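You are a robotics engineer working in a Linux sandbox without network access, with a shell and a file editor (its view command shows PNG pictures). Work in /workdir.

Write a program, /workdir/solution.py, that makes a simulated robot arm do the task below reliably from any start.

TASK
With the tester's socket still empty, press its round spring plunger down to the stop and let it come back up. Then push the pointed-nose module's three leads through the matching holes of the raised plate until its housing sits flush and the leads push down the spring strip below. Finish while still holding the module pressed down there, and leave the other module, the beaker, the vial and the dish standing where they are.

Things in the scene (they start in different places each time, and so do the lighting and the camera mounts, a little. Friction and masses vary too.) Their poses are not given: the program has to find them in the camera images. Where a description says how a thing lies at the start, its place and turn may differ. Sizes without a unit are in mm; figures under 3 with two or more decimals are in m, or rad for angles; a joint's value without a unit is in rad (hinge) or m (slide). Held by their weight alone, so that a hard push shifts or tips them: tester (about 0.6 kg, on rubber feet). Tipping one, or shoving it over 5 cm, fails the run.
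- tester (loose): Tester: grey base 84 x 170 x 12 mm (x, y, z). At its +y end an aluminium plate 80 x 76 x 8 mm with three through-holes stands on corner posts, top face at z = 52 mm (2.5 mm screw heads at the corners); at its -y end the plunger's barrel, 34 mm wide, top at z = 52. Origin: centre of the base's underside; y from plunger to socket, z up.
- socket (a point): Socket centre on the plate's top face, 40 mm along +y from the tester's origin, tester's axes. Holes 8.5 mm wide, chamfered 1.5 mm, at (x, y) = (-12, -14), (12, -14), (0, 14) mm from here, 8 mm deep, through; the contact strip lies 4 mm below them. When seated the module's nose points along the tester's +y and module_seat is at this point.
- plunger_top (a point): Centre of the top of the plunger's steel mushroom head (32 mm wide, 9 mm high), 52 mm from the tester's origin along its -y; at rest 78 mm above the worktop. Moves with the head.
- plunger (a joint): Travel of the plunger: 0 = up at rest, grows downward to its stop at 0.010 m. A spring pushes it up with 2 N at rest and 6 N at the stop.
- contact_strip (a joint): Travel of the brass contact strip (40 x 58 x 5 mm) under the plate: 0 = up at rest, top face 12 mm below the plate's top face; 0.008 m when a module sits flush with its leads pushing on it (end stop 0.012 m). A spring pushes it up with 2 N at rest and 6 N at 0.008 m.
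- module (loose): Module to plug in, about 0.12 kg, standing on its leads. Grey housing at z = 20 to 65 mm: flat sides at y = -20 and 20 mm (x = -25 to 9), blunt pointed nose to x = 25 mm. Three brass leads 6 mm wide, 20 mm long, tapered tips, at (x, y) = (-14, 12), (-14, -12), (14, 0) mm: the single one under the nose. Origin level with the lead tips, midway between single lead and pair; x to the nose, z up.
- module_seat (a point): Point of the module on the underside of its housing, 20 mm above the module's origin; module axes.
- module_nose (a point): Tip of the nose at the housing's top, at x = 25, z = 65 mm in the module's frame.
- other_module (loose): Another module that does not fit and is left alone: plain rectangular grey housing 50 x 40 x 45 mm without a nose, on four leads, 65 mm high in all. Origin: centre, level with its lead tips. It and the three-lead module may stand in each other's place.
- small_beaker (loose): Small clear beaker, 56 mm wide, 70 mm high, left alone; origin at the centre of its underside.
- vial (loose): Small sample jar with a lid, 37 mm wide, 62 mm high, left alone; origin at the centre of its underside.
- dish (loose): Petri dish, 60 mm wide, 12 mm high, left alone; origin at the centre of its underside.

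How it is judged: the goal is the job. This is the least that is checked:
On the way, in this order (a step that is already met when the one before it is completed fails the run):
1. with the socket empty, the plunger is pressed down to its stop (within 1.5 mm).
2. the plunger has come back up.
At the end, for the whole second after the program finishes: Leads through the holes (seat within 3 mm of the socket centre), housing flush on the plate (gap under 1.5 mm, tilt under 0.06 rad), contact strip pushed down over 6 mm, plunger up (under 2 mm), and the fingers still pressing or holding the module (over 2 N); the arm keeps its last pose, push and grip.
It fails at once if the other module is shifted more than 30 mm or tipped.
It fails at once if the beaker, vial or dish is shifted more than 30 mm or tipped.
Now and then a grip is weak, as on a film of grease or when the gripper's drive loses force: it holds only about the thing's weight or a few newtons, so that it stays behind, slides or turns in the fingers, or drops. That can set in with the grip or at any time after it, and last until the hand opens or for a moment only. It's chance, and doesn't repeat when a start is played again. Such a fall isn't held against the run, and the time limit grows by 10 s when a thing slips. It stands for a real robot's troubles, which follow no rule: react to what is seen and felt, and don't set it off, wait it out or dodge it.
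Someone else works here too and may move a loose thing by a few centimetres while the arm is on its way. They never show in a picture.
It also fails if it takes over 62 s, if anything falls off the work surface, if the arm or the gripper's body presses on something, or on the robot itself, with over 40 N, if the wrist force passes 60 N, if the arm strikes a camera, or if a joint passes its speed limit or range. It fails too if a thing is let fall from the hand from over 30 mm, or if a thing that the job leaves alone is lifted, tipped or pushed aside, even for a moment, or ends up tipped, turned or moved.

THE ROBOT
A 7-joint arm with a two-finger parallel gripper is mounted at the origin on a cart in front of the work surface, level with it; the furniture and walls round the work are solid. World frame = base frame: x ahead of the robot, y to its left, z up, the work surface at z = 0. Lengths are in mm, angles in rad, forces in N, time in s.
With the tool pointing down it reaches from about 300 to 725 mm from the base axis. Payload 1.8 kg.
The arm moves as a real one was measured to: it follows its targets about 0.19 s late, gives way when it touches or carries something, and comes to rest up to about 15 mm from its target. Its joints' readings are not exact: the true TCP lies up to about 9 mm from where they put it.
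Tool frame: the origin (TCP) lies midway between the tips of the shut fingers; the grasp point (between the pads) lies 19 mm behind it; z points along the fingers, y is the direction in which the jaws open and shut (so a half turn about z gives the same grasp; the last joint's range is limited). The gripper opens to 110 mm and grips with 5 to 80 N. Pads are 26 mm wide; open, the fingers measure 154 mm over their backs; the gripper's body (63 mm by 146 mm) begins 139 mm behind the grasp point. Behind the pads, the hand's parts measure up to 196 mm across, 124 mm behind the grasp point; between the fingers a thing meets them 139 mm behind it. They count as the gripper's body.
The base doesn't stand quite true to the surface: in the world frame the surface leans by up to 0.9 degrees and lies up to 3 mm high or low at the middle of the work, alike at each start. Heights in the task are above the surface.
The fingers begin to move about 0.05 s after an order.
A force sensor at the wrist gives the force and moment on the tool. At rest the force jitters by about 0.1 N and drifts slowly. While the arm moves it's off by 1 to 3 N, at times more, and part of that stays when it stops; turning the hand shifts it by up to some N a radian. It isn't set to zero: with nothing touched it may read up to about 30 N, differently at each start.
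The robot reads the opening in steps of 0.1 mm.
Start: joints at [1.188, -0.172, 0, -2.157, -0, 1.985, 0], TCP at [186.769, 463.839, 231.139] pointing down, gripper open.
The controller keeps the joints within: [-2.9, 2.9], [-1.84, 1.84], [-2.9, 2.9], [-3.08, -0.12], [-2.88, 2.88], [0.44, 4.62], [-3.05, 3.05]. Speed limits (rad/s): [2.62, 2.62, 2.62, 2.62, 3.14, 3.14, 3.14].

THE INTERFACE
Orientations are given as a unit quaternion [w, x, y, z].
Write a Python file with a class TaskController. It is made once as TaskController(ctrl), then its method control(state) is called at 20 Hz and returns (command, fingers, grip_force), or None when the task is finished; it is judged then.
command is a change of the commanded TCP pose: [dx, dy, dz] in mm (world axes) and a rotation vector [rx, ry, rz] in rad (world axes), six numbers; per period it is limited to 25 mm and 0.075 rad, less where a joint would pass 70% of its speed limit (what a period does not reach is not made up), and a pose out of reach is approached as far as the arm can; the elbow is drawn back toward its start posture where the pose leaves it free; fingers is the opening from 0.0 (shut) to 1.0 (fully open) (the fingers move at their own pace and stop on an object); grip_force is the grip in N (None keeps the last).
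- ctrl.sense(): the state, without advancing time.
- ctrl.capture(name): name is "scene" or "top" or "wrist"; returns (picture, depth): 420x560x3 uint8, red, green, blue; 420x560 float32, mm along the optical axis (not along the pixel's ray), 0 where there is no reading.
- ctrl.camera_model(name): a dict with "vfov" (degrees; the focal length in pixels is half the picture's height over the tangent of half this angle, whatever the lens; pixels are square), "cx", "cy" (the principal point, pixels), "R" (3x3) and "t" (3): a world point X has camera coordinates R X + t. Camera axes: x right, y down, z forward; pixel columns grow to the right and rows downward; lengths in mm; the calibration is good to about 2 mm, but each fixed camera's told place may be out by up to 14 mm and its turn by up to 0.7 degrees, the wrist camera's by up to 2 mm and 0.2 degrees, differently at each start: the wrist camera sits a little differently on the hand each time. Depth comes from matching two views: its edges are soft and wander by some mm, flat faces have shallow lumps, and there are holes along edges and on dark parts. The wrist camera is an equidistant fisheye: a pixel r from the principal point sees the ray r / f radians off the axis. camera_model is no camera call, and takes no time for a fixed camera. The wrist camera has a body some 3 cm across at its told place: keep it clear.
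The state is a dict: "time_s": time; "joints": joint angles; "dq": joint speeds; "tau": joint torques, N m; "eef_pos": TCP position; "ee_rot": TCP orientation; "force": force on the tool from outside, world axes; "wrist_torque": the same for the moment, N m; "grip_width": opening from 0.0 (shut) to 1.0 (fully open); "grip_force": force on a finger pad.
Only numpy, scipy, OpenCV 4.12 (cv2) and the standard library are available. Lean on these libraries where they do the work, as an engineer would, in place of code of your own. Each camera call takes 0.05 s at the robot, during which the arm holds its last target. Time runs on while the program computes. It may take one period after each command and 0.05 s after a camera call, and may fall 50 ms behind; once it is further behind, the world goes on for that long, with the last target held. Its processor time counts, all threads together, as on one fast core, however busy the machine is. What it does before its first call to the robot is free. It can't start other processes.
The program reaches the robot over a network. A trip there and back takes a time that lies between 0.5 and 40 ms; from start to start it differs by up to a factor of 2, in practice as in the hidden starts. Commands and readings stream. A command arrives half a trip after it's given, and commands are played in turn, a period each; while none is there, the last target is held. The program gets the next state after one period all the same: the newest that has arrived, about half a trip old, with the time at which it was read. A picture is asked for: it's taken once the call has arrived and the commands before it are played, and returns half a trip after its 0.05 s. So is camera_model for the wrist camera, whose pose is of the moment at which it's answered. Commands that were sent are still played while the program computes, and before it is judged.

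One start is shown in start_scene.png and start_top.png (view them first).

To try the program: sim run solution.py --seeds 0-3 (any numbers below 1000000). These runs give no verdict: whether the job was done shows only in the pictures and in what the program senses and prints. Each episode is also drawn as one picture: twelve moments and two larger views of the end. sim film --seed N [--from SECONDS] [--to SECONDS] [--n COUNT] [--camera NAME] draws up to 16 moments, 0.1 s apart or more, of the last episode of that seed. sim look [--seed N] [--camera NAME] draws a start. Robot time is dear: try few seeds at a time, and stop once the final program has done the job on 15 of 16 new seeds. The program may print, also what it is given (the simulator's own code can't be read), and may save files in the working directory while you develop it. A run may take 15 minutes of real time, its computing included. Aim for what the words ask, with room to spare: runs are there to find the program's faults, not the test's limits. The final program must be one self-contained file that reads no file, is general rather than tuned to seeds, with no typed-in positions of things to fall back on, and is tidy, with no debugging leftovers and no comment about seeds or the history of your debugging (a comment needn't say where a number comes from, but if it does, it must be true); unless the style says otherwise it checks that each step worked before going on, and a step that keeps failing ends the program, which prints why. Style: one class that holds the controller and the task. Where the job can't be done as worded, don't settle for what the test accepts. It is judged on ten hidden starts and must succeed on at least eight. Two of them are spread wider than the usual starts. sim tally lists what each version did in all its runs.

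View /workdir/start_scene.png

View /workdir/start_top.png

```bash
cd /workdir; ls -la; sim --help; sim run --help; sim film --help; sim look --help; python3 -V; nproc; python3 -c "import matplotlib"
```

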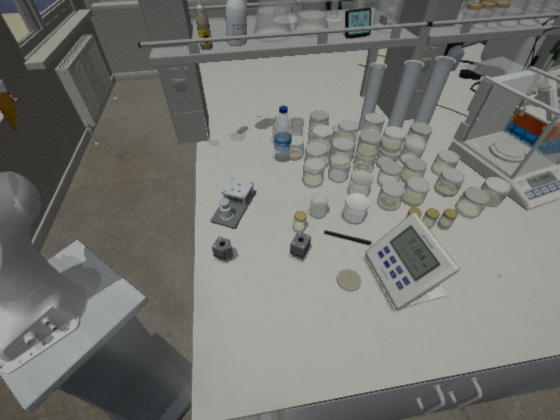

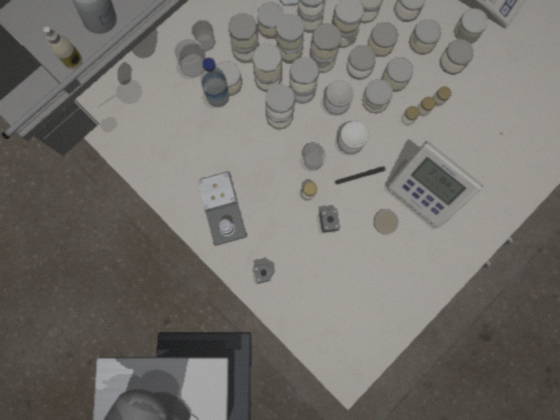

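```text
total 704
drwxr-xr-x  3 agent agent   4096 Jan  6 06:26 .
drwxr-xr-x 23 root  root    4096 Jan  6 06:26 ..
drwxr-xr-x  2 agent agent   4096 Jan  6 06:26 pics
-rw-r--r--  1 agent agent 361508 Jan  1  1970 start_scene.png
-rw-r--r--  1 agent agent 340975 Jan  1  1970 start_top.png
usage: sim [-h] {run,look,film,tally} ...

positional arguments:
  {run,look,film,tally}

options:
  -h, --help            show this help message and exit
usage: sim run [-h] [--seeds SEEDS] [--film] program

positional arguments:
  program

options:
  -h, --help     show this help message and exit
  --seeds SEEDS
  --film
usage: sim film [-h] [--seed SEED] [--from START] [--to STOP] [--n N]
                [--camera CAMERA]

options:
  -h, --help       show this help message and exit
  --seed SEED
  --from START
  --to STOP
  --n N
  --camera CAMERA
usage: sim look [-h] [--seed SEED] [--camera CAMERA]

options:
  -h, --help       show this help message and exit
  --seed SEED
  --camera CAMERA
Python 3.13.15
4
Traceback (most recent call last):
  File "<string>", line 1, in <module>
    import matplotlib
ModuleNotFoundError: No module named 'matplotlib'
```

```bash
cd /workdir; mkdir -p d; cat > probe.py <<'E'
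import numpy as np, pickle, time, os
class TaskController:
    def __init__(s, ctrl):
        s.c=ctrl
    def control(s, st):
        d={'st':st}
        for n in ('scene','top','wrist'):
            d[n]=s.c.capture(n)+(s.c.camera_model(n),)
            print(n,d[n][2])
        print(st)
        k=len([f for f in os.listdir('d') if f.startswith('p')])
        pickle.dump(d,open('d/p%d_%d.pkl'%(k,os.getpid()),'wb'))
        return None
E
sim run probe.py --seeds 0-5; ls d pics; sim tally
```

```text
seed 0: ran (1.57 s)
  peaks (forces smoothed over 0.04 s; joint_speed as a share of its limit): {'wrist_N': 0.04, 'joint_speed': 0.0}
  printed:
    scene {'vfov': 69.54302625577226, 'cx': 271.40759674816576, 'cy': 207.66043544599077, 'R': array([[ 0.5902428 , -0.80635728, -0.03743492],
           [-0.62113049, -0.42406229, -0.65906607],
           [ 0.51556799,  0.41226097, -0.75115281]]), 't': array([-534.35363001,  222.31224036,  770.72975109])}
    top {'vfov': 42.37989775708248, 'cx': 284.99352341263676, 'cy': 207.54376929281537, 'R': array([[-0.003065  , -0.99994861, -0.00966375],
           [-0.98760507,  0.00454343, -0.15689355],
           [ 0.1569294 ,  0.00906308, -0.98756824]]), 't': array([-275.78526187,  525.81153228, 1315.39563015])}
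    wrist {'vfov': 65.70646984690485, 'cx': 281.5930058243505, 'cy': 206.03880631827326, 'R': array([[ 9.27428377e-01, -3.74000690e-01, -3.00476050e-04],
           [-3.63235515e-01, -9.00924221e-01,  2.37477388e-01],
           [-8.90874130e-02, -2.20134124e-01, -9.71393020e-01]]), 't': array([ -6.79093976, 456.44862893, 577.2106283 ])}
    {'time_s': 0.0, 'joints': array([ 1.18798954e+00, -1.72475969e-01, -6.01714799e-04, -2.15576590e+00,
           -1.44778485e-08,  1.98525803e+00,  1.92404255e-05]), 'dq': array([-0.00260143, -0.00074973, -0.00179796,  0.00024555,  0.00125321,
            0.00383205,  0.00043387]), 'tau': array([-8.16671751e-03, -2.71032669e+01, -1.27927460e-01,  2.48143395e+01,
            7.56652872e-01,  2.53105055e+00, -5.43075432e-03]), 'eef_pos': array([187.2502671 , 464.25403779, 231.98068117]), 'ee_rot': array([-5.93299229e-04,  8.28882375e-01,  5.59422057e-01,  7.86756957e-04]), 'force': array([  5.76749126,  11.19020026, -18.75028808]), 'wrist_torque': array([ 0.26752361, -0.35522243, -0.13143483]), 'grip_force': 0.0, 'grip_width': 0.9995294117647058}
seed 1: ran (1.61 s)
  peaks (forces smoothed over 0.04 s; joint_speed as a share of its limit): {'wrist_N': 0.04, 'joint_speed': 0.0}
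  printed:
    scene {'vfov': 69.54302625577226, 'cx': 271.40759674816576, 'cy': 207.66043544599077, 'R': array([[ 0.60232578, -0.79813759, -0.01341813],
           [-0.59579208, -0.43830869, -0.6729913 ],
           [ 0.53125838,  0.41335442, -0.73952867]]), 't': array([-541.90584453,  239.01085918,  739.84119446])}
    top {'vfov': 42.37989775708248, 'cx': 284.99352341263676, 'cy': 207.54376929281537, 'R': array([[-0.01885596, -0.99974601, -0.01234362],
           [-0.99089288,  0.02033244, -0.13310855],
           [ 0.13332572,  0.00972132, -0.9910246 ]]), 't': array([-274.97675073,  487.30677985, 1318.30269496])}
    wrist {'vfov': 65.70646984690485, 'cx': 281.5930058243505, 'cy': 206.03880631827326, 'R': array([[ 9.27428420e-01, -3.74000583e-01, -3.00544088e-04],
           [-3.63235385e-01, -9.00924241e-01,  2.37477511e-01],
           [-8.90874948e-02, -2.20134224e-01, -9.71392990e-01]]), 't': array([ -6.78860231, 456.44842334, 577.21198158])}
    {'time_s': 0.0, 'joints': array([ 1.18800194e+00, -1.72464602e-01, -6.19011934e-04, -2.15577824e+00,
            3.48922718e-06,  1.98529084e+00, -5.27507942e-06]), 'dq': array([-0.00222978,  0.00019413,  0.00305095,  0.00244422,  0.00157223,
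            0.00190289,  0.001162  ]), 'tau': array([-7.25384489e-03, -2.70964742e+01, -1.24661990e-01,  2.48224254e+01,
            7.62703669e-01,  2.53365940e+00, -5.53710879e-03]), 'eef_pos': array([187.25309455, 464.25829626, 231.97205337]), 'ee_rot': array([-5.98388078e-04,  8.28877206e-01,  5.59429707e-01,  7.88807932e-04]), 'force': array([  1.69543765, -10.59302238,  -4.83299388]), 'wrist_torque': array([-0.11689588,  0.03330571, -0.12883115]), 'grip_force': 0.0, 'grip_width': 0.9995294117647058}
seed 2: ran (1.61 s)
  peaks (forces smoothed over 0.04 s; joint_speed as a share of its limit): {'wrist_N': 0.04, 'joint_speed': 0.0}
  printed:
    scene {'vfov': 69.54302625577226, 'cx': 271.40759674816576, 'cy': 207.66043544599077, 'R': array([[ 0.60431939, -0.7966535 , -0.01188574],
           [-0.60166361, -0.44652446, -0.66228151],
           [ 0.52230161,  0.40738078, -0.74916081]]), 't': array([-537.55024787,  207.65807555,  767.56805658])}
    top {'vfov': 42.37989775708248, 'cx': 284.99352341263676, 'cy': 207.54376929281537, 'R': array([[-0.03036144, -0.99932504, -0.02067963],
           [-0.98717347,  0.03322368, -0.15615609],
           [ 0.15673774,  0.01567326, -0.98751589]]), 't': array([-271.16510861,  521.14641304, 1346.64935993])}
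    wrist {'vfov': 65.70646984690485, 'cx': 281.5930058243505, 'cy': 206.03880631827326, 'R': array([[ 9.27428420e-01, -3.74000583e-01, -3.00544088e-04],
           [-3.63235385e-01, -9.00924241e-01,  2.37477511e-01],
           [-8.90874948e-02, -2.20134224e-01, -9.71392990e-01]]), 't': array([ -6.78497949, 456.44572294, 577.2123318 ])}
    {'time_s': 0.0, 'joints': array([ 1.18801864e+00, -1.72464178e-01, -6.11034804e-04, -2.15576705e+00,
           -1.00049776e-05,  1.98530079e+00,  2.99080135e-06]), 'dq': array([ 0.00152441,  0.00120817,  0.00182997, -0.0016073 ,  0.00125849,
            0.00060609,  0.00037637]), 'tau': array([-8.28925933e-03, -2.71027091e+01, -1.34814127e-01,  2.48142654e+01,
            7.58513788e-01,  2.53151156e+00, -1.27780676e-02]), 'eef_pos': array([187.24843532, 464.2690101 , 231.97802213]), 'ee_rot': array([-5.98507225e-04,  8.28871125e-01,  5.59438699e-01,  8.01223183e-04]), 'force': array([ -0.43028094,  -4.09820009, -16.07105167]), 'wrist_torque': array([ 0.14673785,  0.22193703, -0.0617056 ]), 'grip_force': 0.0, 'grip_width': 0.9995294117647058}
seed 3: ran (1.61 s)
  peaks (forces smoothed over 0.04 s; joint_speed as a share of its limit): {'wrist_N': 0.04, 'joint_speed': 0.0}
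  printed:
    scene {'vfov': 69.54302625577226, 'cx': 271.40759674816576, 'cy': 207.66043544599077, 'R': array([[ 0.64498678, -0.76406854,  0.01383153],
           [-0.56327767, -0.48756544, -0.66708186],
           [ 0.51644004,  0.42246799, -0.74485602]]), 't': array([-534.22343273,  199.30000402,  766.3775993 ])}
    top {'vfov': 42.37989775708248, 'cx': 284.99352341263676, 'cy': 207.54376929281537, 'R': array([[-0.01207605, -0.99986477, -0.01116337],
           [-0.99003057,  0.01352261, -0.14020204],
           [ 0.14033404,  0.00935899, -0.99005998]]), 't': array([-289.86022745,  506.70540946, 1344.41678073])}
    wrist {'vfov': 65.70646984690485, 'cx': 281.5930058243505, 'cy': 206.03880631827326, 'R': array([[ 9.27428420e-01, -3.74000583e-01, -3.00544088e-04],
           [-3.63235385e-01, -9.00924241e-01,  2.37477511e-01],
           [-8.90874948e-02, -2.20134224e-01, -9.71392990e-01]]), 't': array([ -6.78913142, 456.44811331, 577.21145499])}
    {'time_s': 0.0, 'joints': array([ 1.18800661e+00, -1.72466410e-01, -6.23422881e-04, -2.15576846e+00,
            2.01823967e-05,  1.98528430e+00,  6.90183125e-06]), 'dq': array([ 1.97771176e-04,  1.70976905e-03, -1.94671734e-04, -1.01555669e-03,
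            2.71725691e-05, -1.57267327e-03,  4.49403050e-05]), 'tau': array([-1.39295991e-03, -2.70998084e+01, -1.31267765e-01,  2.48080620e+01,
            7.58337192e-01,  2.53545418e+00, -4.11945592e-03]), 'eef_pos': array([187.24926624, 464.26208164, 231.97700998]), 'ee_rot': array([-6.06455195e-04,  8.28882396e-01,  5.59422011e-01,  7.86409564e-04]), 'force': array([ 5.25905817, -0.06024109,  0.41476851]), 'wrist_torque': array([-5.22610207e-05, -7.25600979e-02, -4.06041063e-02]), 'grip_force': 0.0, 'grip_width': 0.9995294117647058}
seed 4: ran (1.55 s)
  peaks (forces smoothed over 0.04 s; joint_speed as a share of its limit): {'wrist_N': 0.04, 'joint_speed': 0.0}
  printed:
    scene {'vfov': 69.54302625577226, 'cx': 271.40759674816576, 'cy': 207.66043544599077, 'R': array([[ 0.59472239, -0.8038983 , -0.00726633],
           [-0.62026486, -0.45308312, -0.64030242],
           [ 0.51144577,  0.38530924, -0.76808855]]), 't': array([-538.06138363,  224.6002194 ,  767.74154801])}
    top {'vfov': 42.37989775708248, 'cx': 284.99352341263676, 'cy': 207.54376929281537, 'R': array([[-0.037871  , -0.99924629, -0.00852255],
           [-0.98657445,  0.03874386, -0.15864984],
           [ 0.15886046,  0.0023999 , -0.98729813]]), 't': array([-277.10297526,  529.22204248, 1295.87496731])}
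    wrist {'vfov': 65.70646984690485, 'cx': 281.5930058243505, 'cy': 206.03880631827326, 'R': array([[ 9.27428289e-01, -3.74000907e-01, -3.00494521e-04],
           [-3.63235695e-01, -9.00924069e-01,  2.37477686e-01],
           [-8.90875930e-02, -2.20134374e-01, -9.71392947e-01]]), 't': array([ -6.78879552, 456.44897696, 577.21226501])}
    {'time_s': 0.0, 'joints': array([ 1.18800487e+00, -1.72464080e-01, -6.14537209e-04, -2.15575852e+00,
            6.07649487e-06,  1.98528345e+00, -2.00134567e-05]), 'dq': array([-7.94727886e-04, -8.25772349e-04, -8.59907802e-04,  8.44948840e-04,
            1.00192491e-03, -5.35382150e-04,  3.83506757e-05]), 'tau': array([-5.85160276e-03, -2.71082064e+01, -1.33750016e-01,  2.48155111e+01,
            7.55247136e-01,  2.54045393e+00, -1.44235836e-02]), 'eef_pos': array([187.25124987, 464.26528398, 231.98047851]), 'ee_rot': array([-6.02355545e-04,  8.28871318e-01,  5.59438420e-01,  7.93262017e-04]), 'force': array([-13.04427463,  -1.05543273,  -3.96613975]), 'wrist_torque': array([ 0.02083433,  0.39945517, -0.14016163]), 'grip_force': 0.0, 'grip_width': 0.9995294117647058}
seed 5: ran (1.57 s)
  peaks (forces smoothed over 0.04 s; joint_speed as a share of its limit): {'wrist_N': 0.04, 'joint_speed': 0.0}
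  printed:
    scene {'vfov': 69.54302625577226, 'cx': 271.40759674816576, 'cy': 207.66043544599077, 'R': array([[ 0.58153853, -0.81335513, -0.01632075],
           [-0.60021582, -0.41543178, -0.68348915],
           [ 0.54913924,  0.40727125, -0.7297782 ]]), 't': array([-532.97486625,  262.90159857,  730.05299629])}
    top {'vfov': 42.37989775708248, 'cx': 284.99352341263676, 'cy': 207.54376929281537, 'R': array([[-0.02506596, -0.9996333 , -0.01024557],
           [-0.98578952,  0.02641914, -0.16589468],
           [ 0.16610452,  0.00594166, -0.98609025]]), 't': array([-280.66339271,  517.7627827 , 1328.7926802 ])}
    wrist {'vfov': 65.70646984690485, 'cx': 281.5930058243505, 'cy': 206.03880631827326, 'R': array([[ 9.27428303e-01, -3.74000872e-01, -3.00658061e-04],
           [-3.63235646e-01, -9.00924150e-01,  2.37477455e-01],
           [-8.90876455e-02, -2.20134104e-01, -9.71393004e-01]]), 't': array([ -6.78627634, 456.44587591, 577.21147415])}
    {'time_s': 0.0, 'joints': array([ 1.18800754e+00, -1.72477232e-01, -6.17762266e-04, -2.15578738e+00,
            8.43264882e-06,  1.98526787e+00, -2.37700594e-05]), 'dq': array([-0.00130648, -0.00195004,  0.00107974,  0.00020593,  0.00114744,
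           -0.00323173, -0.00143519]), 'tau': array([-3.01840994e-03, -2.71098562e+01, -1.27524454e-01,  2.48049354e+01,
            7.54021389e-01,  2.52982462e+00, -2.65878094e-03]), 'eef_pos': array([187.24467229, 464.25024753, 231.97201332]), 'ee_rot': array([-5.94727710e-04,  8.28870684e-01,  5.59439386e-01,  7.79533563e-04]), 'force': array([  2.60439595, -13.1778177 ,  -2.56086111]), 'wrist_torque': array([-0.7731414 , -0.26067018,  0.56848412]), 'grip_force': 0.0, 'grip_width': 0.9995294117647058}
6 run
d:
p0_868.pkl
p1_866.pkl
p2_867.pkl
p3_870.pkl
p4_905.pkl
p5_902.pkl

pics:
version 1, probe.py: 6 runs, on seeds 0-5; peak wrist force 0 N, highest fall 0 mm, largest shift of a thing to be left alone 0 mm
The program as it stands hasn't run.
```

```bash
cd /workdir; cat > v.py <<'E'
import pickle,glob,cv2,numpy as np
D=[pickle.load(open(f,'rb')) for f in sorted(glob.glob('d/p*.pkl'))]
for n in ('top','scene','wrist'):
    ims=[d[n][0] for d in D]
    cv2.imwrite(f'd/{n}.png',np.vstack([np.hstack(ims[:3]),np.hstack(ims[3:6])])[...,::-1])
def cloud(im,dep,m,fish=False):
    f=210/np.tan(np.radians(m['vfov']/2))
    u,v=np.meshgrid(np.arange(560),np.arange(420))
    x=(u-m['cx'])/f;y=(v-m['cy'])/f
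    if fish:
        r=np.hypot(x,y);k=np.tan(r)/r;x=x*k;y=y*k
    P=np.dstack([x*dep,y*dep,dep])
    return (P-m['t'])@m['R']
for n in ('top','scene','wrist'):
  ims=[]
  for d in D:
    P=cloud(*d[n],n=='wrist')
    c=cv2.applyColorMap(np.clip((P[...,2]+20)*2,0,255).astype('u1'),cv2.COLORMAP_TURBO);c[d[n][1]==0]=0
    ims.append(c)
  cv2.imwrite(f'd/{n}_z.png',np.vstack([np.hstack(ims[:3]),np.hstack(ims[3:6])]))
E
python3 v.py
```

View /workdir/d/top.png

View /workdir/d/top_z.png

View /workdir/d/wrist.png

View /workdir/d/wrist_z.png

View /workdir/d/scene.png

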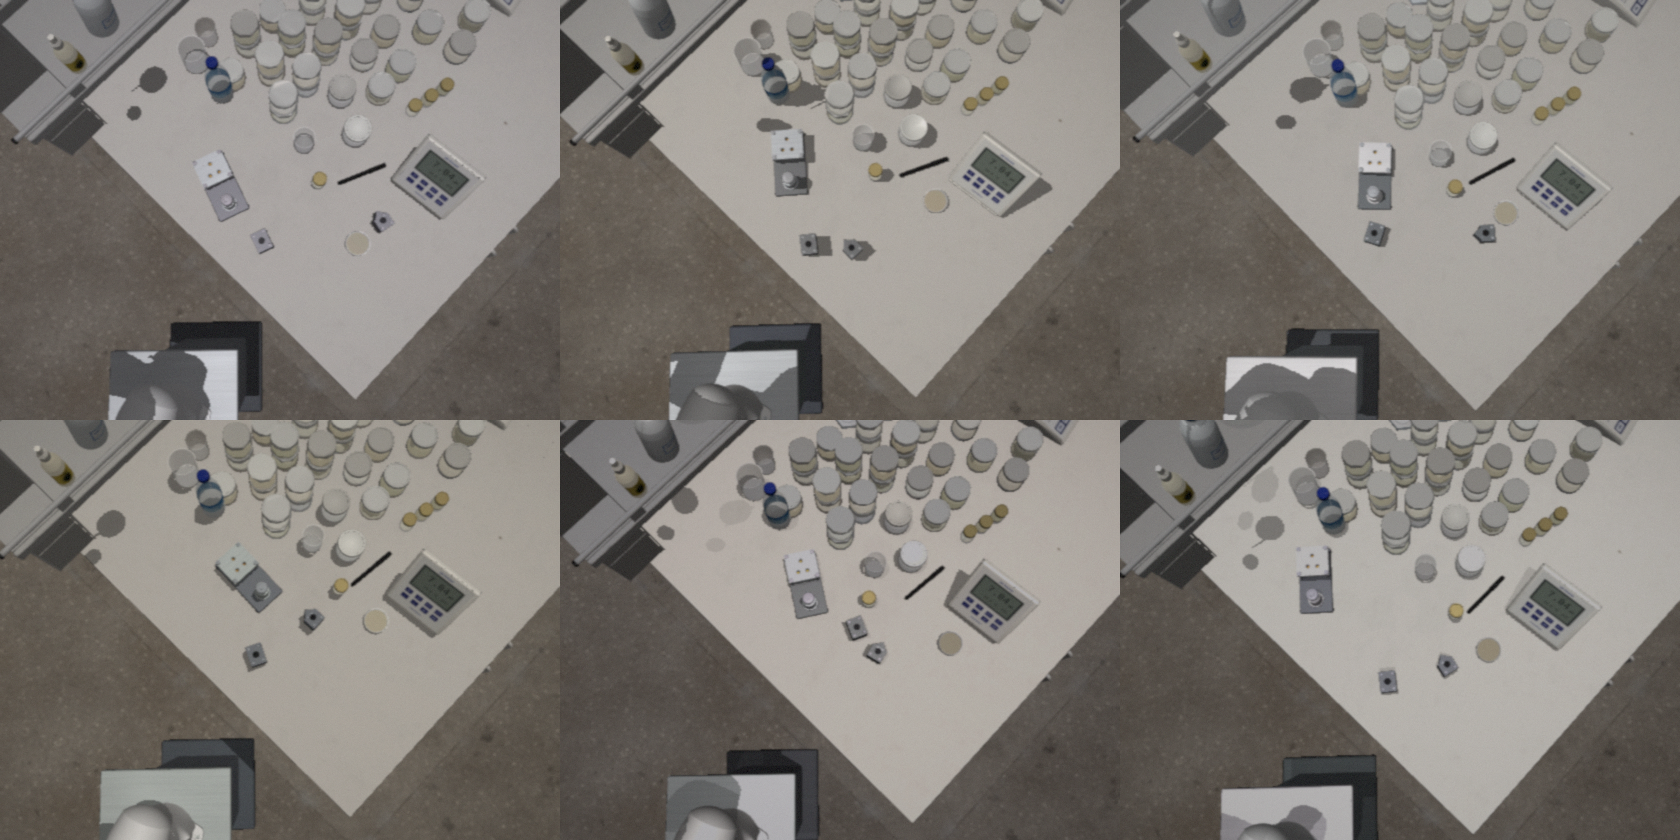

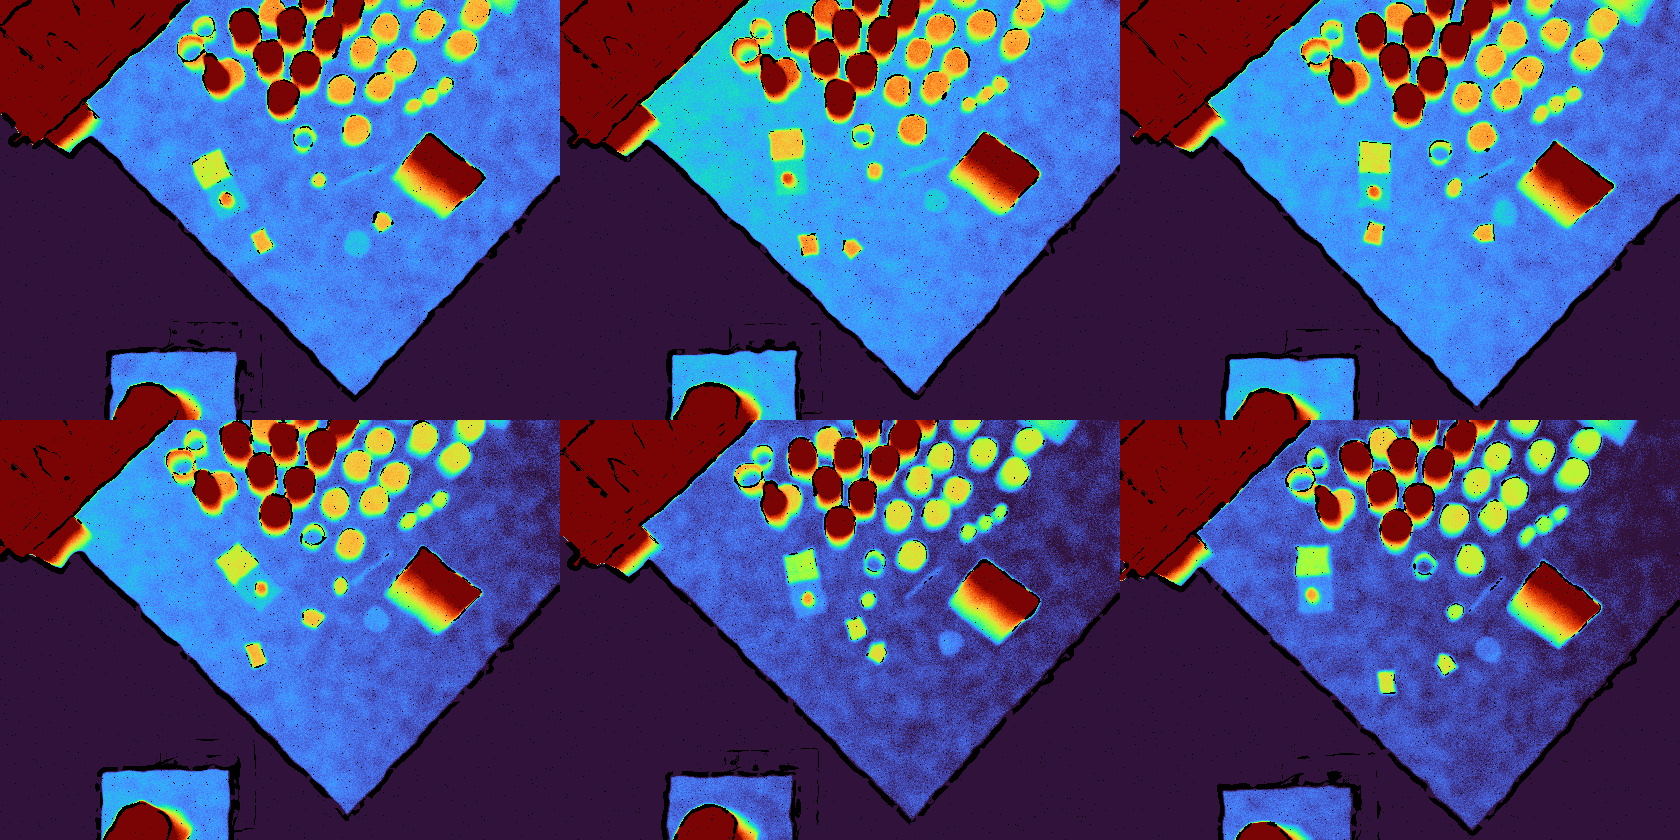

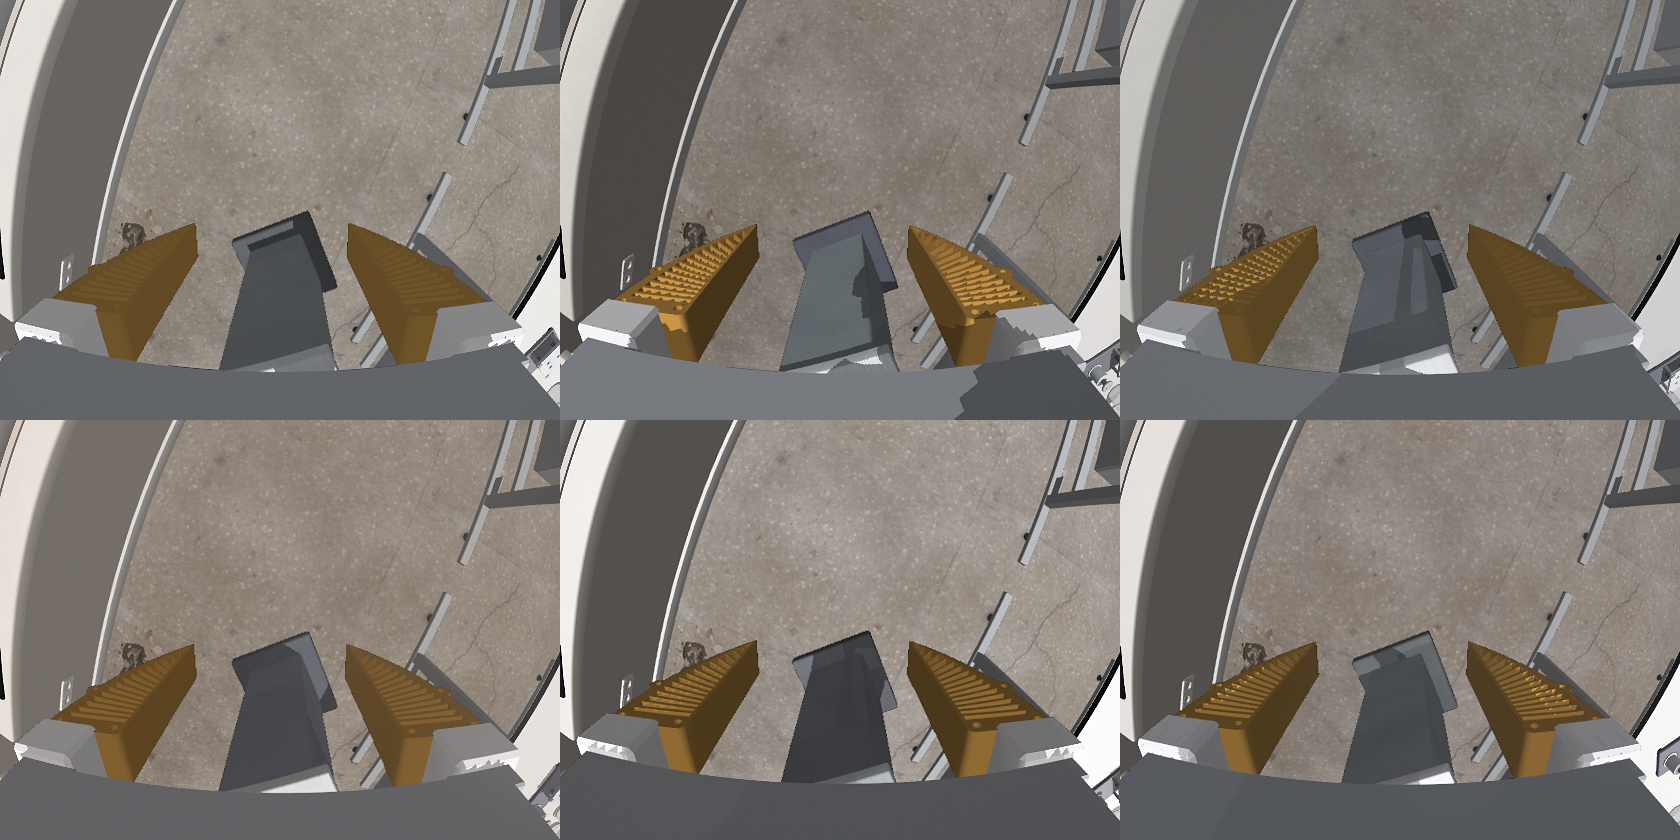

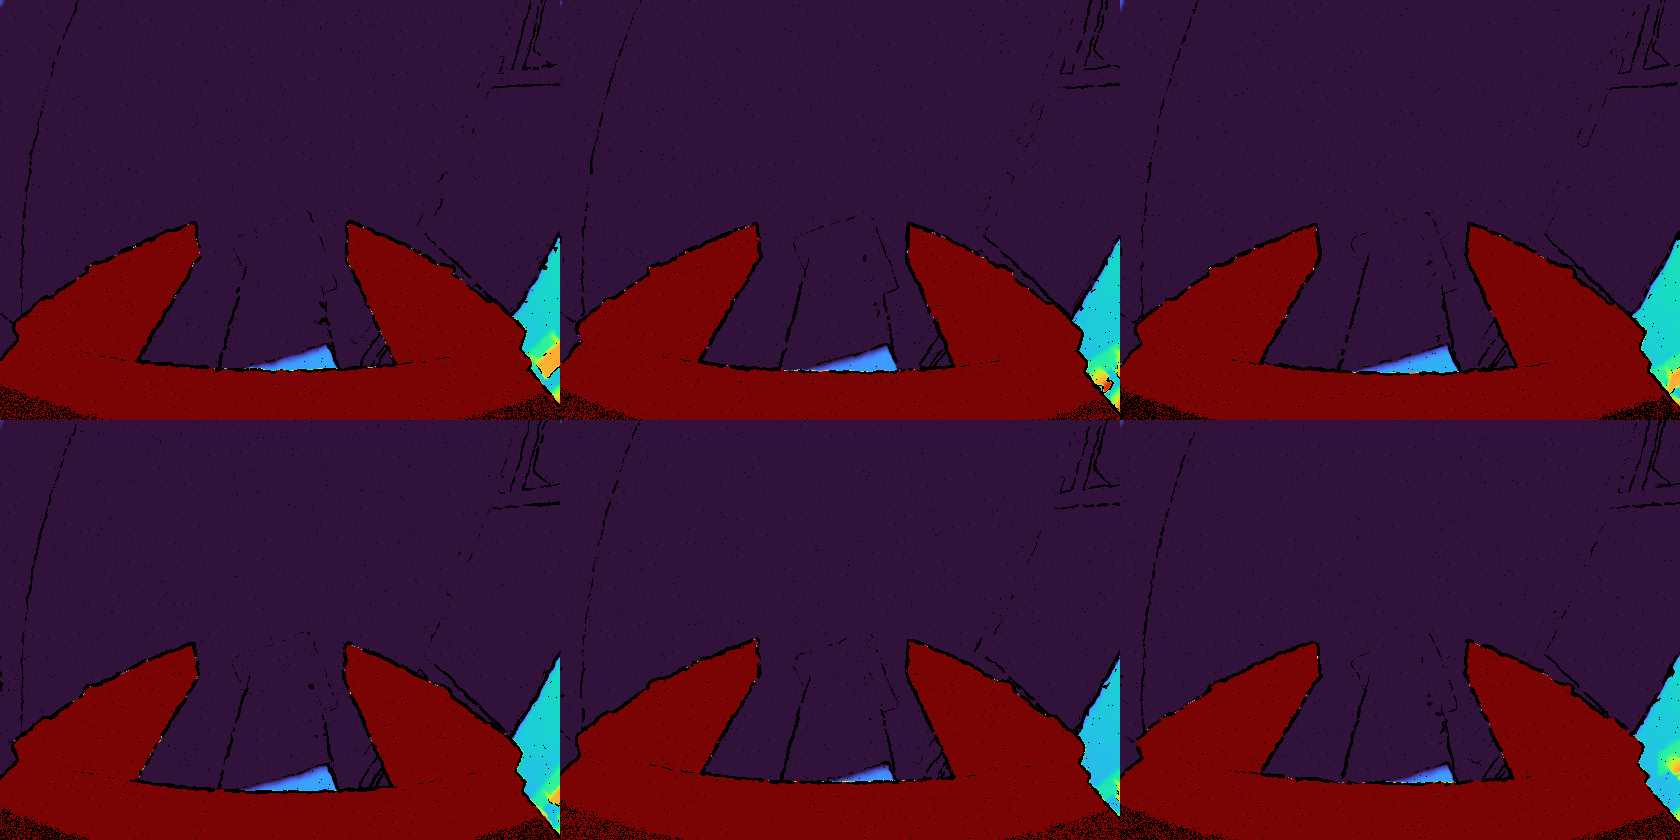

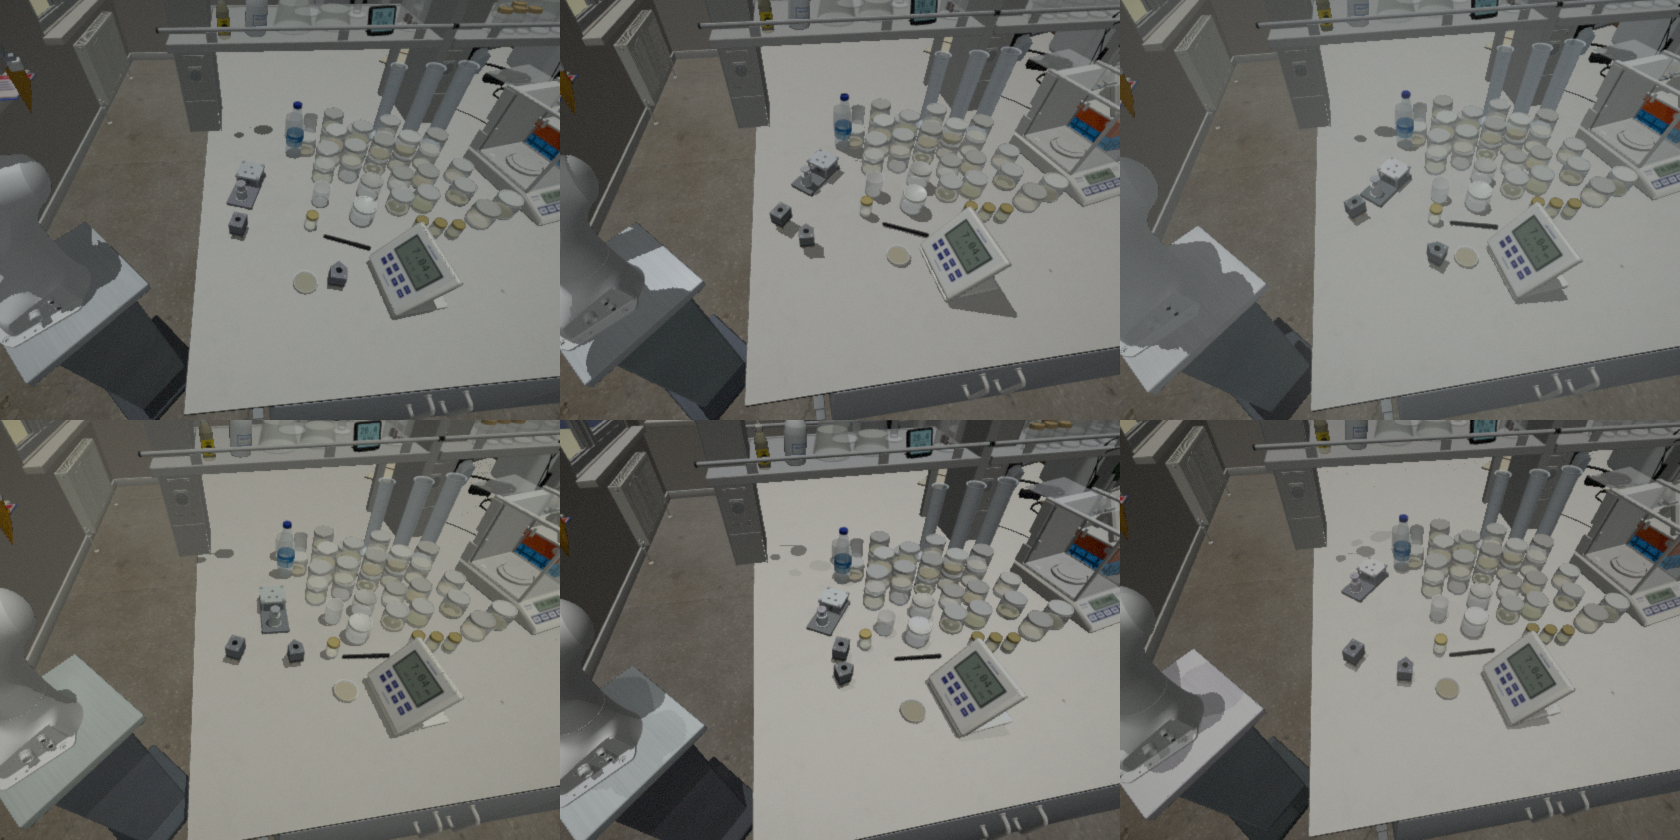

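```bash
cd /workdir; cat > v2.py <<'E'
exec(open('v.py').read().split("for n in ('top','scene','wrist'):\n  ims")[0])
from scipy.spatial.transform import Rotation as Ro
np.set_printoptions(precision=3,suppress=True,linewidth=150)
d=D[0];st=d['st'];Rt=Ro.from_quat(st['ee_rot'],scalar_first=True).as_matrix()
m=d['wrist'][2];C=-m['R'].T@m['t']
print('cam in tool',Rt.T@(C-st['eef_pos']),'\n',m['R']@Rt, Rt)
for n in('top','scene'): m=d[n][2];print(n,-m['R'].T@m['t'])
P=(cloud(*d['wrist'],True)-st['eef_pos'])@Rt
ok=(d['wrist'][1]>0)&(P[...,2]<20)
Q=P[ok]
im=np.zeros((700,1200,3),'u1')
for a,o in((0,250),(1,800)):
    u=(Q[:,a]*2.5+o).astype(int);v=(Q[:,2]*2.5+640).astype(int);k=(u>=0)&(u<1200)&(v>=0)&(v<700)
    im[v[k],u[k]]=255
    for g in range(-100,101,20): cv2.line(im,(int(o+g*2.5),0),(int(o+g*2.5),700),(0,90,0) if g else (0,0,255))
for g in range(-240,21,20): cv2.line(im,(0,int(640+g*2.5)),(1200,int(640+g*2.5)),(0,90,0) if g else (0,0,255))
cv2.imwrite('d/hand.png',im)
ims=[]
for d in D:
    P=cloud(*d['top']);ok=d['top'][1]>0
    Q=P[ok];c=d['top'][0][ok];o=np.argsort(Q[:,2]);Q=Q[o];c=c[o]
    im=np.zeros((700,800,3),'u1');u=(400-Q[:,1]-250).astype(int)+250*0+0;u=(200-Q[:,1]).astype(int);v=(900-Q[:,0]).astype(int)
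    for du in range(3):
      for dv in range(3):
        k=(u>=0)&(u<797)&(v>=0)&(v<697);im[v[k]+dv,u[k]+du]=c[k]
    for g in range(0,800,100): cv2.line(im,(g,0),(g,700),(0,90,0));cv2.line(im,(0,g),(800,g),(0,90,0));cv2.putText(im,str(200-g),(g,690),0,.5,(255,0,0));cv2.putText(im,str(900-g),(0,g),0,.5,(255,0,0))
    ims.append(im)
    k=(Q[:,0]>300)&(Q[:,0]<900)&(Q[:,2]>100);print(len(Q[k]))
cv2.imwrite('d/ortho.png',np.vstack([np.hstack(ims[:2]),np.hstack(ims[2:4])])[...,::-1])
E
python3 v2.py
```

View /workdir/d/hand.png

View /workdir/d/ortho.png

```text
cam in tool [  80.301    6.863 -220.166] 
 [[ 0.     1.     0.   ]
 [-0.971  0.    -0.239]
 [-0.239 -0.     0.971]] [[ 0.374  0.927  0.001]
 [ 0.927 -0.374  0.002]
 [ 0.002 -0.    -1.   ]]
top [ 309.486 -309.255 1398.859]
scene [  61.04  -634.782  711.18 ]
20417
20680
21467
18839
20360
21142
```

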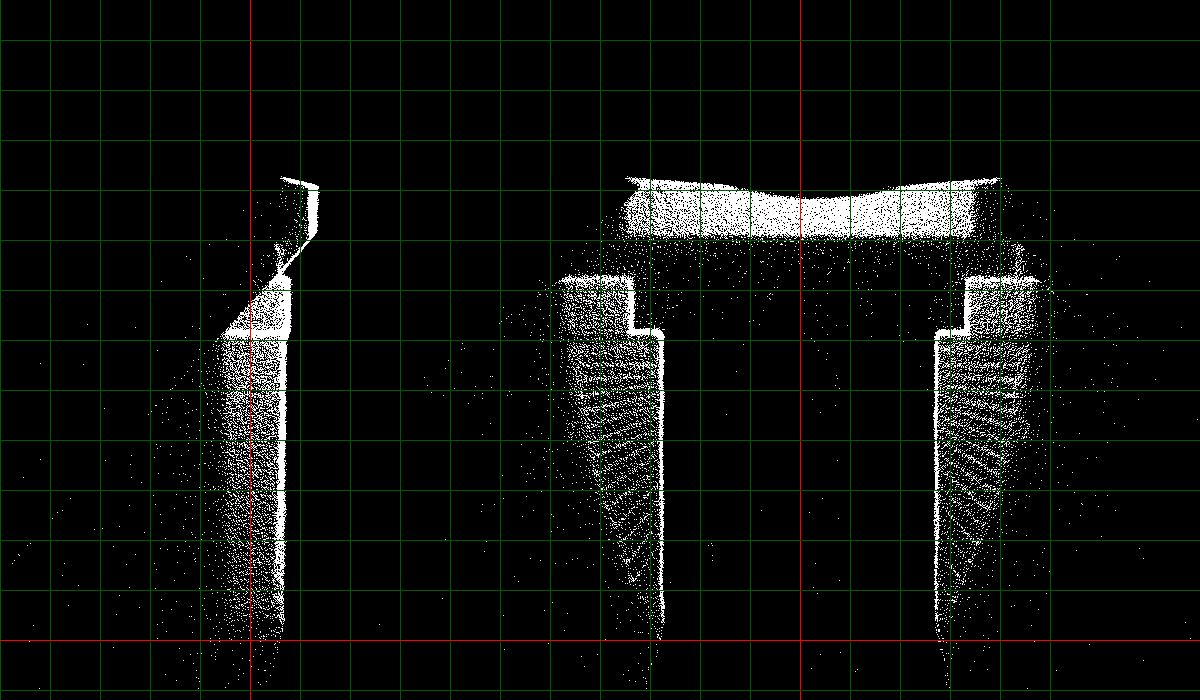

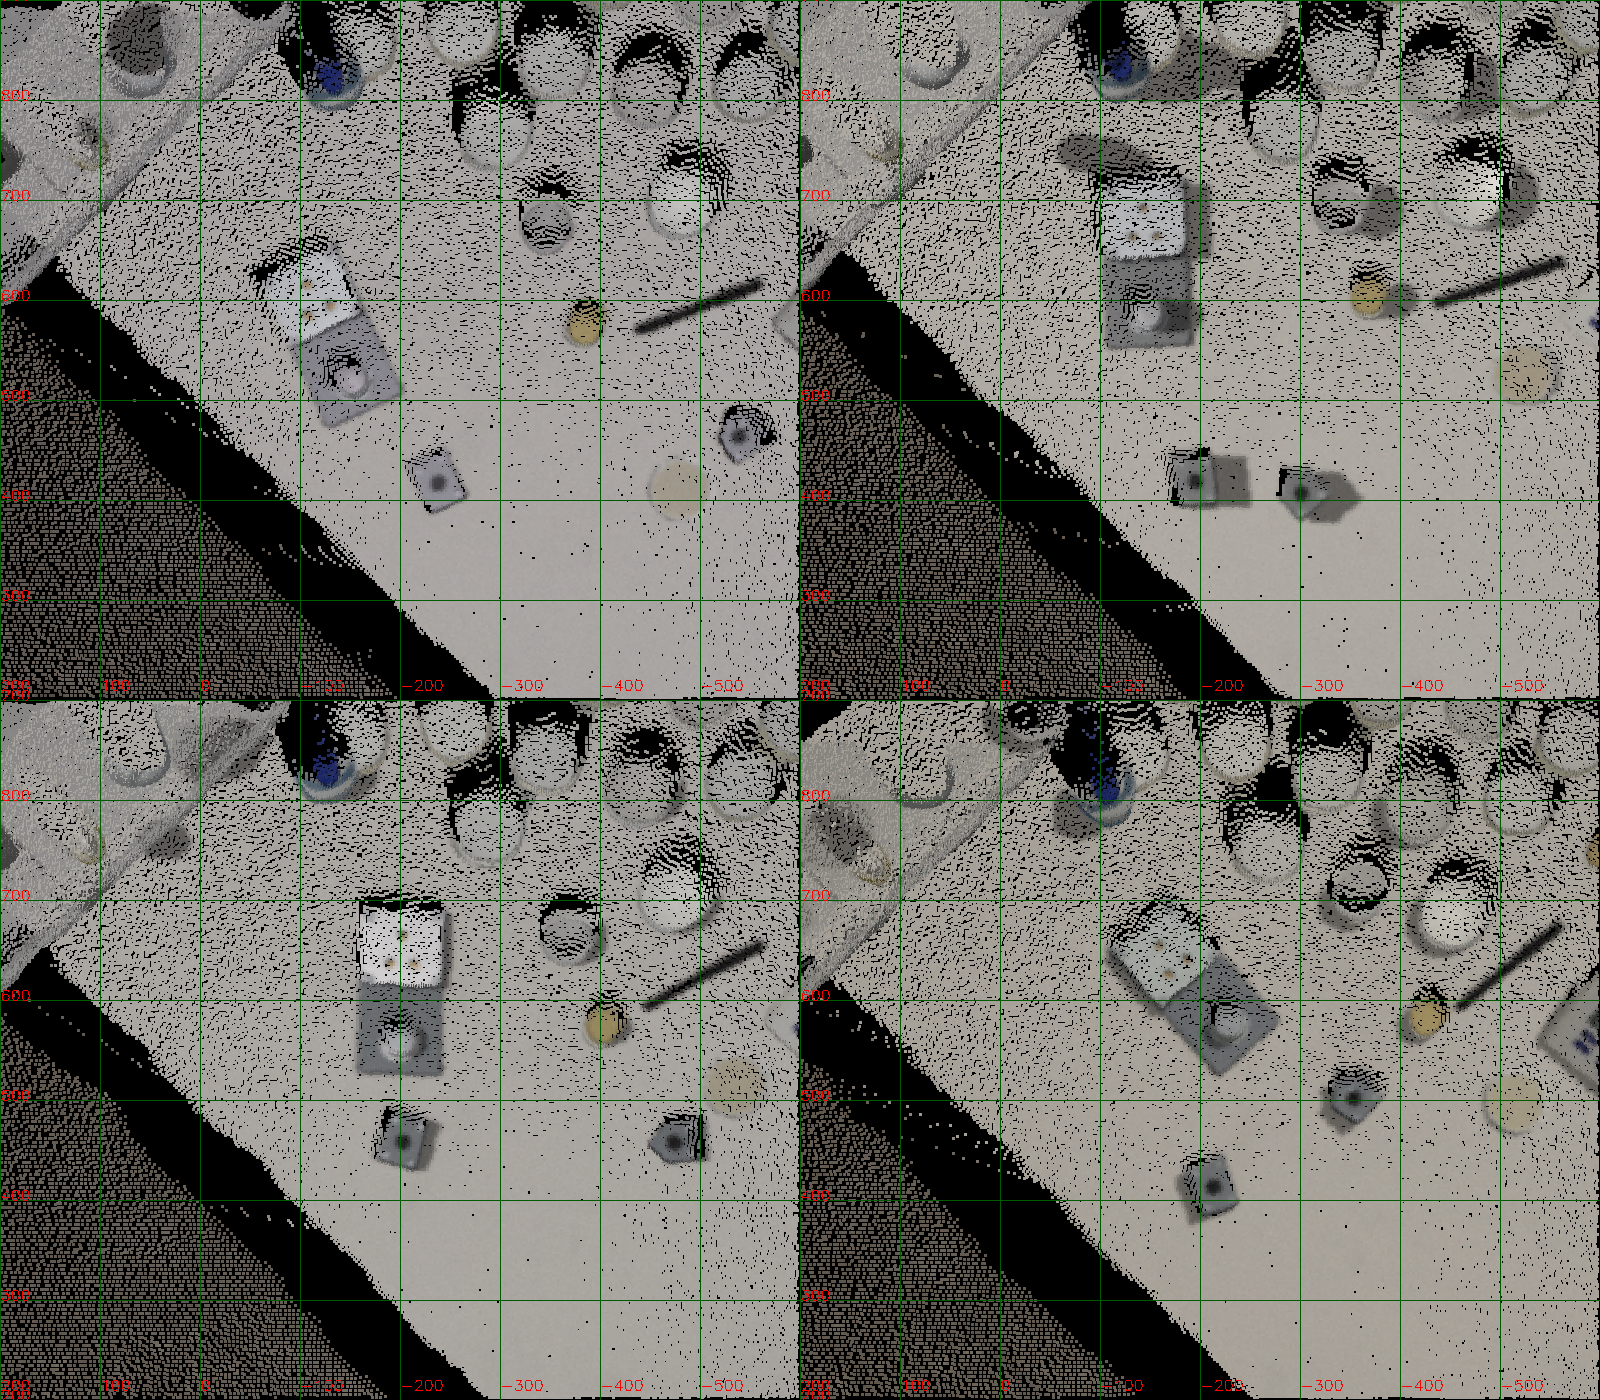

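```bash
cd /workdir; cat > coarse.py <<'E'
import numpy as np, cv2
from scipy import ndimage
def cloud(dep,m,fish=False):
    f=210/np.tan(np.radians(m['vfov']/2))
    u,v=np.meshgrid(np.arange(560),np.arange(420))
    x=(u-m['cx'])/f;y=(v-m['cy'])/f
    if fish:
        r=np.hypot(x,y);k=np.tan(r)/r;x=x*k;y=y*k
    return (np.dstack([x*dep,y*dep,dep])-m['t'])@m['R']
def coarse(im,dep,m):
    dep=cv2.medianBlur(dep,3)
    P=cloud(dep,m);r=np.hypot(P[...,0],P[...,1])
    work=(dep>0)&(r>280)&(r<830)&(P[...,0]>150)
    Q=P[work&(abs(P[...,2])<35)][::7]
    A=np.c_[Q[:,:2],np.ones(len(Q))];c=np.array([0,0,np.median(Q[:,2])])
    for tol in (15,8,4,4):
        k=abs(A@c-Q[:,2])<tol;c=np.linalg.lstsq(A[k],Q[k,2],rcond=None)[0]
    H=P[...,2]-P[...,:2]@c[:2]-c[2]
    white=np.median(im[work&(abs(H)<4)],axis=0)
    rel=im/white
    lab,n=ndimage.label(ndimage.binary_opening(work&(H>40)&(H<95)))
    out=[]
    for i in range(1,n+1):
        k=lab==i
        if k.sum()<30: continue
        xy=P[k][:,:2].astype('f4');rect=cv2.minAreaRect(xy)
        out.append(dict(c=xy.mean(0),h=np.percentile(H[k],70),size=np.sort(rect[1]),area=cv2.contourArea(cv2.convexHull(xy)),col=np.median(rel[k],axis=0)))
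    return c,out
if __name__=='__main__':
    import pickle,glob
    np.set_printoptions(precision=2,suppress=True,linewidth=150)
    for f in sorted(glob.glob('d/p*.pkl')):
        c,o=coarse(*pickle.load(open(f,'rb'))['top']);print(f,c*[1000,1000,1])
        for b in o: print('  ',b['c'],round(b['h'],1),b['size'],int(b['area']),b['col'])
E
python3 coarse.py
```

```text
d/p0_868.pkl [-4.15  4.98  4.4 ]
   [ 798.32 -135.34] 78.2 [18.74 59.22] 822 [0.35 0.44 0.52]
   [ 738.98 -295.29] 77.8 [28.72 70.16] 1542 [0.82 0.84 0.82]
   [698.79 227.83] 78.2 [ 13.83 121.76] 1459 [0.38 0.38 0.38]
   [ 698.77 -348.59] 50.3 [22.52 51.98] 973 [0.92 0.93 0.93]
   [ 675.41 -465.77] 65.5 [19.91 50.97] 717 [0.86 0.88 0.9 ]
   [ 653.72 -339.14] 44.6 [10.81 26.64] 217 [0.81 0.82 0.85]
   [ 603.14 -108.43] 51.9 [75.8  80.71] 5713 [1.07 1.1  1.15]
   [ 550.19 -612.07] 52.1 [15.82 99.64] 1268 [0.88 0.88 0.9 ]
   [ 569.92 -381.64] 57.7 [31.51 32.84] 819 [0.91 0.84 0.6 ]
   [ 519.96 -149.61] 73.0 [33.39 39.66] 1047 [0.82 0.82 0.87]
   [ 461.76 -537.83] 64.8 [40.64 43.1 ] 1414 [0.77 0.78 0.83]
   [ 416.21 -237.54] 64.4 [39.31 52.27] 1839 [0.83 0.84 0.9 ]
d/p1_866.pkl [ 5.12 15.61  9.31]
   [ 806.23 -119.26] 81.1 [21.14 57.34] 824 [0.34 0.4  0.47]
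   [714.15 235.07] 78.8 [ 47.72 136.18] 3776 [0.31 0.31 0.31]
   [ 744.09 -279.76] 79.0 [31.07 68.55] 1615 [0.79 0.81 0.79]
   [ 714.97 -342.09] 51.1 [24.18 54.18] 1018 [0.91 0.92 0.93]
   [ 684.4  -454.22] 67.9 [16.57 58.71] 696 [0.91 0.93 0.95]
   [ 678.77 -142.02] 53.1 [75.21 83.55] 5871 [1.02 1.05 1.11]
   [ 602.23 -364.53] 59.8 [30.97 37.76] 989 [0.88 0.81 0.58]
   [ 557.85 -605.22] 50.1 [ 19.28 133.67] 1765 [0.96 0.98 0.99]
   [ 584.51 -146.46] 71.1 [30.55 35.97] 865 [0.85 0.87 0.92]
   [ 418.9  -195.04] 63.1 [43.24 49.12] 1863 [0.66 0.68 0.71]
   [ 406.88 -300.89] 63.1 [35.94 40.08] 1206 [0.64 0.65 0.69]
d/p2_867.pkl [-1.74 11.73  7.66]
   [ 804.85 -126.84] 78.2 [18.55 56.41] 751 [0.4  0.5  0.58]
   [714.68 230.15] 78.0 [ 32.57 128.53] 3467 [0.42 0.42 0.43]
   [ 742.7  -284.38] 78.3 [33.12 74.02] 1894 [0.84 0.85 0.85]
   [ 682.68 -456.47] 66.1 [17.84 52.08] 669 [1.01 1.03 1.03]
   [ 652.64 -200.84] 51.1 [76.78 79.04] 5597 [1.17 1.19 1.23]
   [ 682.67 -371.01] 52.2 [24.13 53.24] 897 [0.93 0.94 0.95]
   [ 547.61 -612.49] 54.6 [ 18.95 146.58] 1974 [0.94 0.95 0.97]
   [ 573.24 -399.4 ] 58.7 [32.71 42.64] 1125 [0.88 0.81 0.59]
   [ 559.86 -201.56] 73.8 [29.95 30.39] 750 [0.88 0.91 0.96]
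   [ 457.8  -200.92] 63.6 [42.32 49.38] 1789 [0.63 0.67 0.71]
   [ 458.68 -471.09] 64.7 [41.43 47.75] 1603 [0.6  0.62 0.66]
d/p3_870.pkl [-1.01 19.92  5.6 ]
   [ 790.   -114.46] 78.5 [37.54 75.05] 1917 [0.42 0.49 0.55]
   [ 726.52 -262.87] 78.1 [29.38 76.36] 1700 [0.82 0.83 0.82]
   [692.99 243.85] 77.7 [ 25.35 125.51] 2443 [0.38 0.38 0.39]
   [ 730.45 -362.88] 52.9 [24.12 55.77] 1076 [0.92 0.93 0.93]
   [ 675.49 -444.21] 67.7 [42.51 63.44] 2225 [1.1  1.12 1.13]
   [ 688.62 -351.44] 46.1 [ 9.83 28.85] 219 [0.9  0.93 0.95]
   [ 643.82 -167.39] 52.5 [72.82 80.2 ] 5334 [0.96 1.01 1.03]
   [ 537.17 -607.13] 72.5 [ 46.87 169.56] 6034 [0.74 0.75 0.77]
   [ 581.72 -423.75] 58.2 [30.02 38.94] 955 [0.91 0.84 0.61]
   [ 576.14 -226.82] 69.6 [27.95 31.7 ] 755 [0.78 0.82 0.86]
   [ 501.01 -352.01] 64.5 [41.83 48.05] 1657 [0.62 0.65 0.7 ]
   [ 413.29 -212.32] 64.0 [37.34 60.36] 1933 [0.63 0.66 0.71]
d/p4_905.pkl [ 0.87 10.41 -6.61]
   [ 795.82 -129.68] 76.1 [18.7  57.14] 754 [0.29 0.35 0.4 ]
   [ 738.43 -285.04] 77.5 [31.52 75.58] 1705 [0.68 0.7  0.71]
   [707.87 229.57] 79.7 [ 31.98 123.38] 2493 [0.28 0.28 0.28]
   [ 673.93 -185.03] 51.8 [77.05 77.28] 5465 [1.01 1.03 1.09]
   [ 699.33 -375.89] 52.9 [24.57 49.17] 908 [0.86 0.86 0.87]
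   [ 675.58 -458.56] 65.2 [26.56 61.86] 1276 [0.89 0.91 0.95]
   [ 656.73 -368.05] 47.8 [11.55 34.5 ] 277 [0.67 0.68 0.7 ]
   [ 583.74 -201.58] 73.4 [32.12 37.61] 945 [0.84 0.86 0.92]
   [ 580.37 -353.04] 57.9 [31.14 40.43] 976 [0.89 0.8  0.6 ]
   [ 542.49 -613.64] 58.9 [ 25.16 151.95] 2674 [0.78 0.79 0.8 ]
   [ 506.21 -321.49] 62.7 [44.07 53.53] 1986 [0.66 0.69 0.72]
   [ 443.49 -372.72] 66.6 [41.25 44.8 ] 1528 [0.69 0.71 0.75]
d/p5_902.pkl [-2.81 10.81 -5.47]
   [ 790.74 -131.27] 79.3 [33.62 72.82] 1625 [0.31 0.38 0.43]
   [ 728.34 -279.67] 76.0 [29.62 71.28] 1512 [0.7  0.71 0.7 ]
   [695.45 234.12] 80.1 [ 12.96 121.98] 1293 [0.27 0.27 0.27]
   [696.83 -68.57] 52.9 [76.45 85.02] 5871 [1.   1.02 1.05]
   [ 695.86 -354.52] 48.7 [27.44 53.31] 1055 [0.82 0.83 0.84]
   [ 669.94 -459.88] 64.3 [35.43 71.21] 1907 [0.99 1.01 1.04]
   [606.26 -70.85] 71.8 [31.92 35.46] 925 [0.76 0.77 0.84]
   [ 532.34 -615.98] 68.4 [ 37.84 165.3 ] 4405 [0.79 0.81 0.82]
   [ 555.3  -422.91] 57.6 [34.28 38.54] 1070 [0.89 0.82 0.6 ]
   [ 424.09 -392.02] 64.3 [38.08 46.85] 1430 [0.62 0.64 0.7 ]
   [ 386.2  -246.87] 64.1 [39.34 51.08] 1783 [0.64 0.66 0.72]
```

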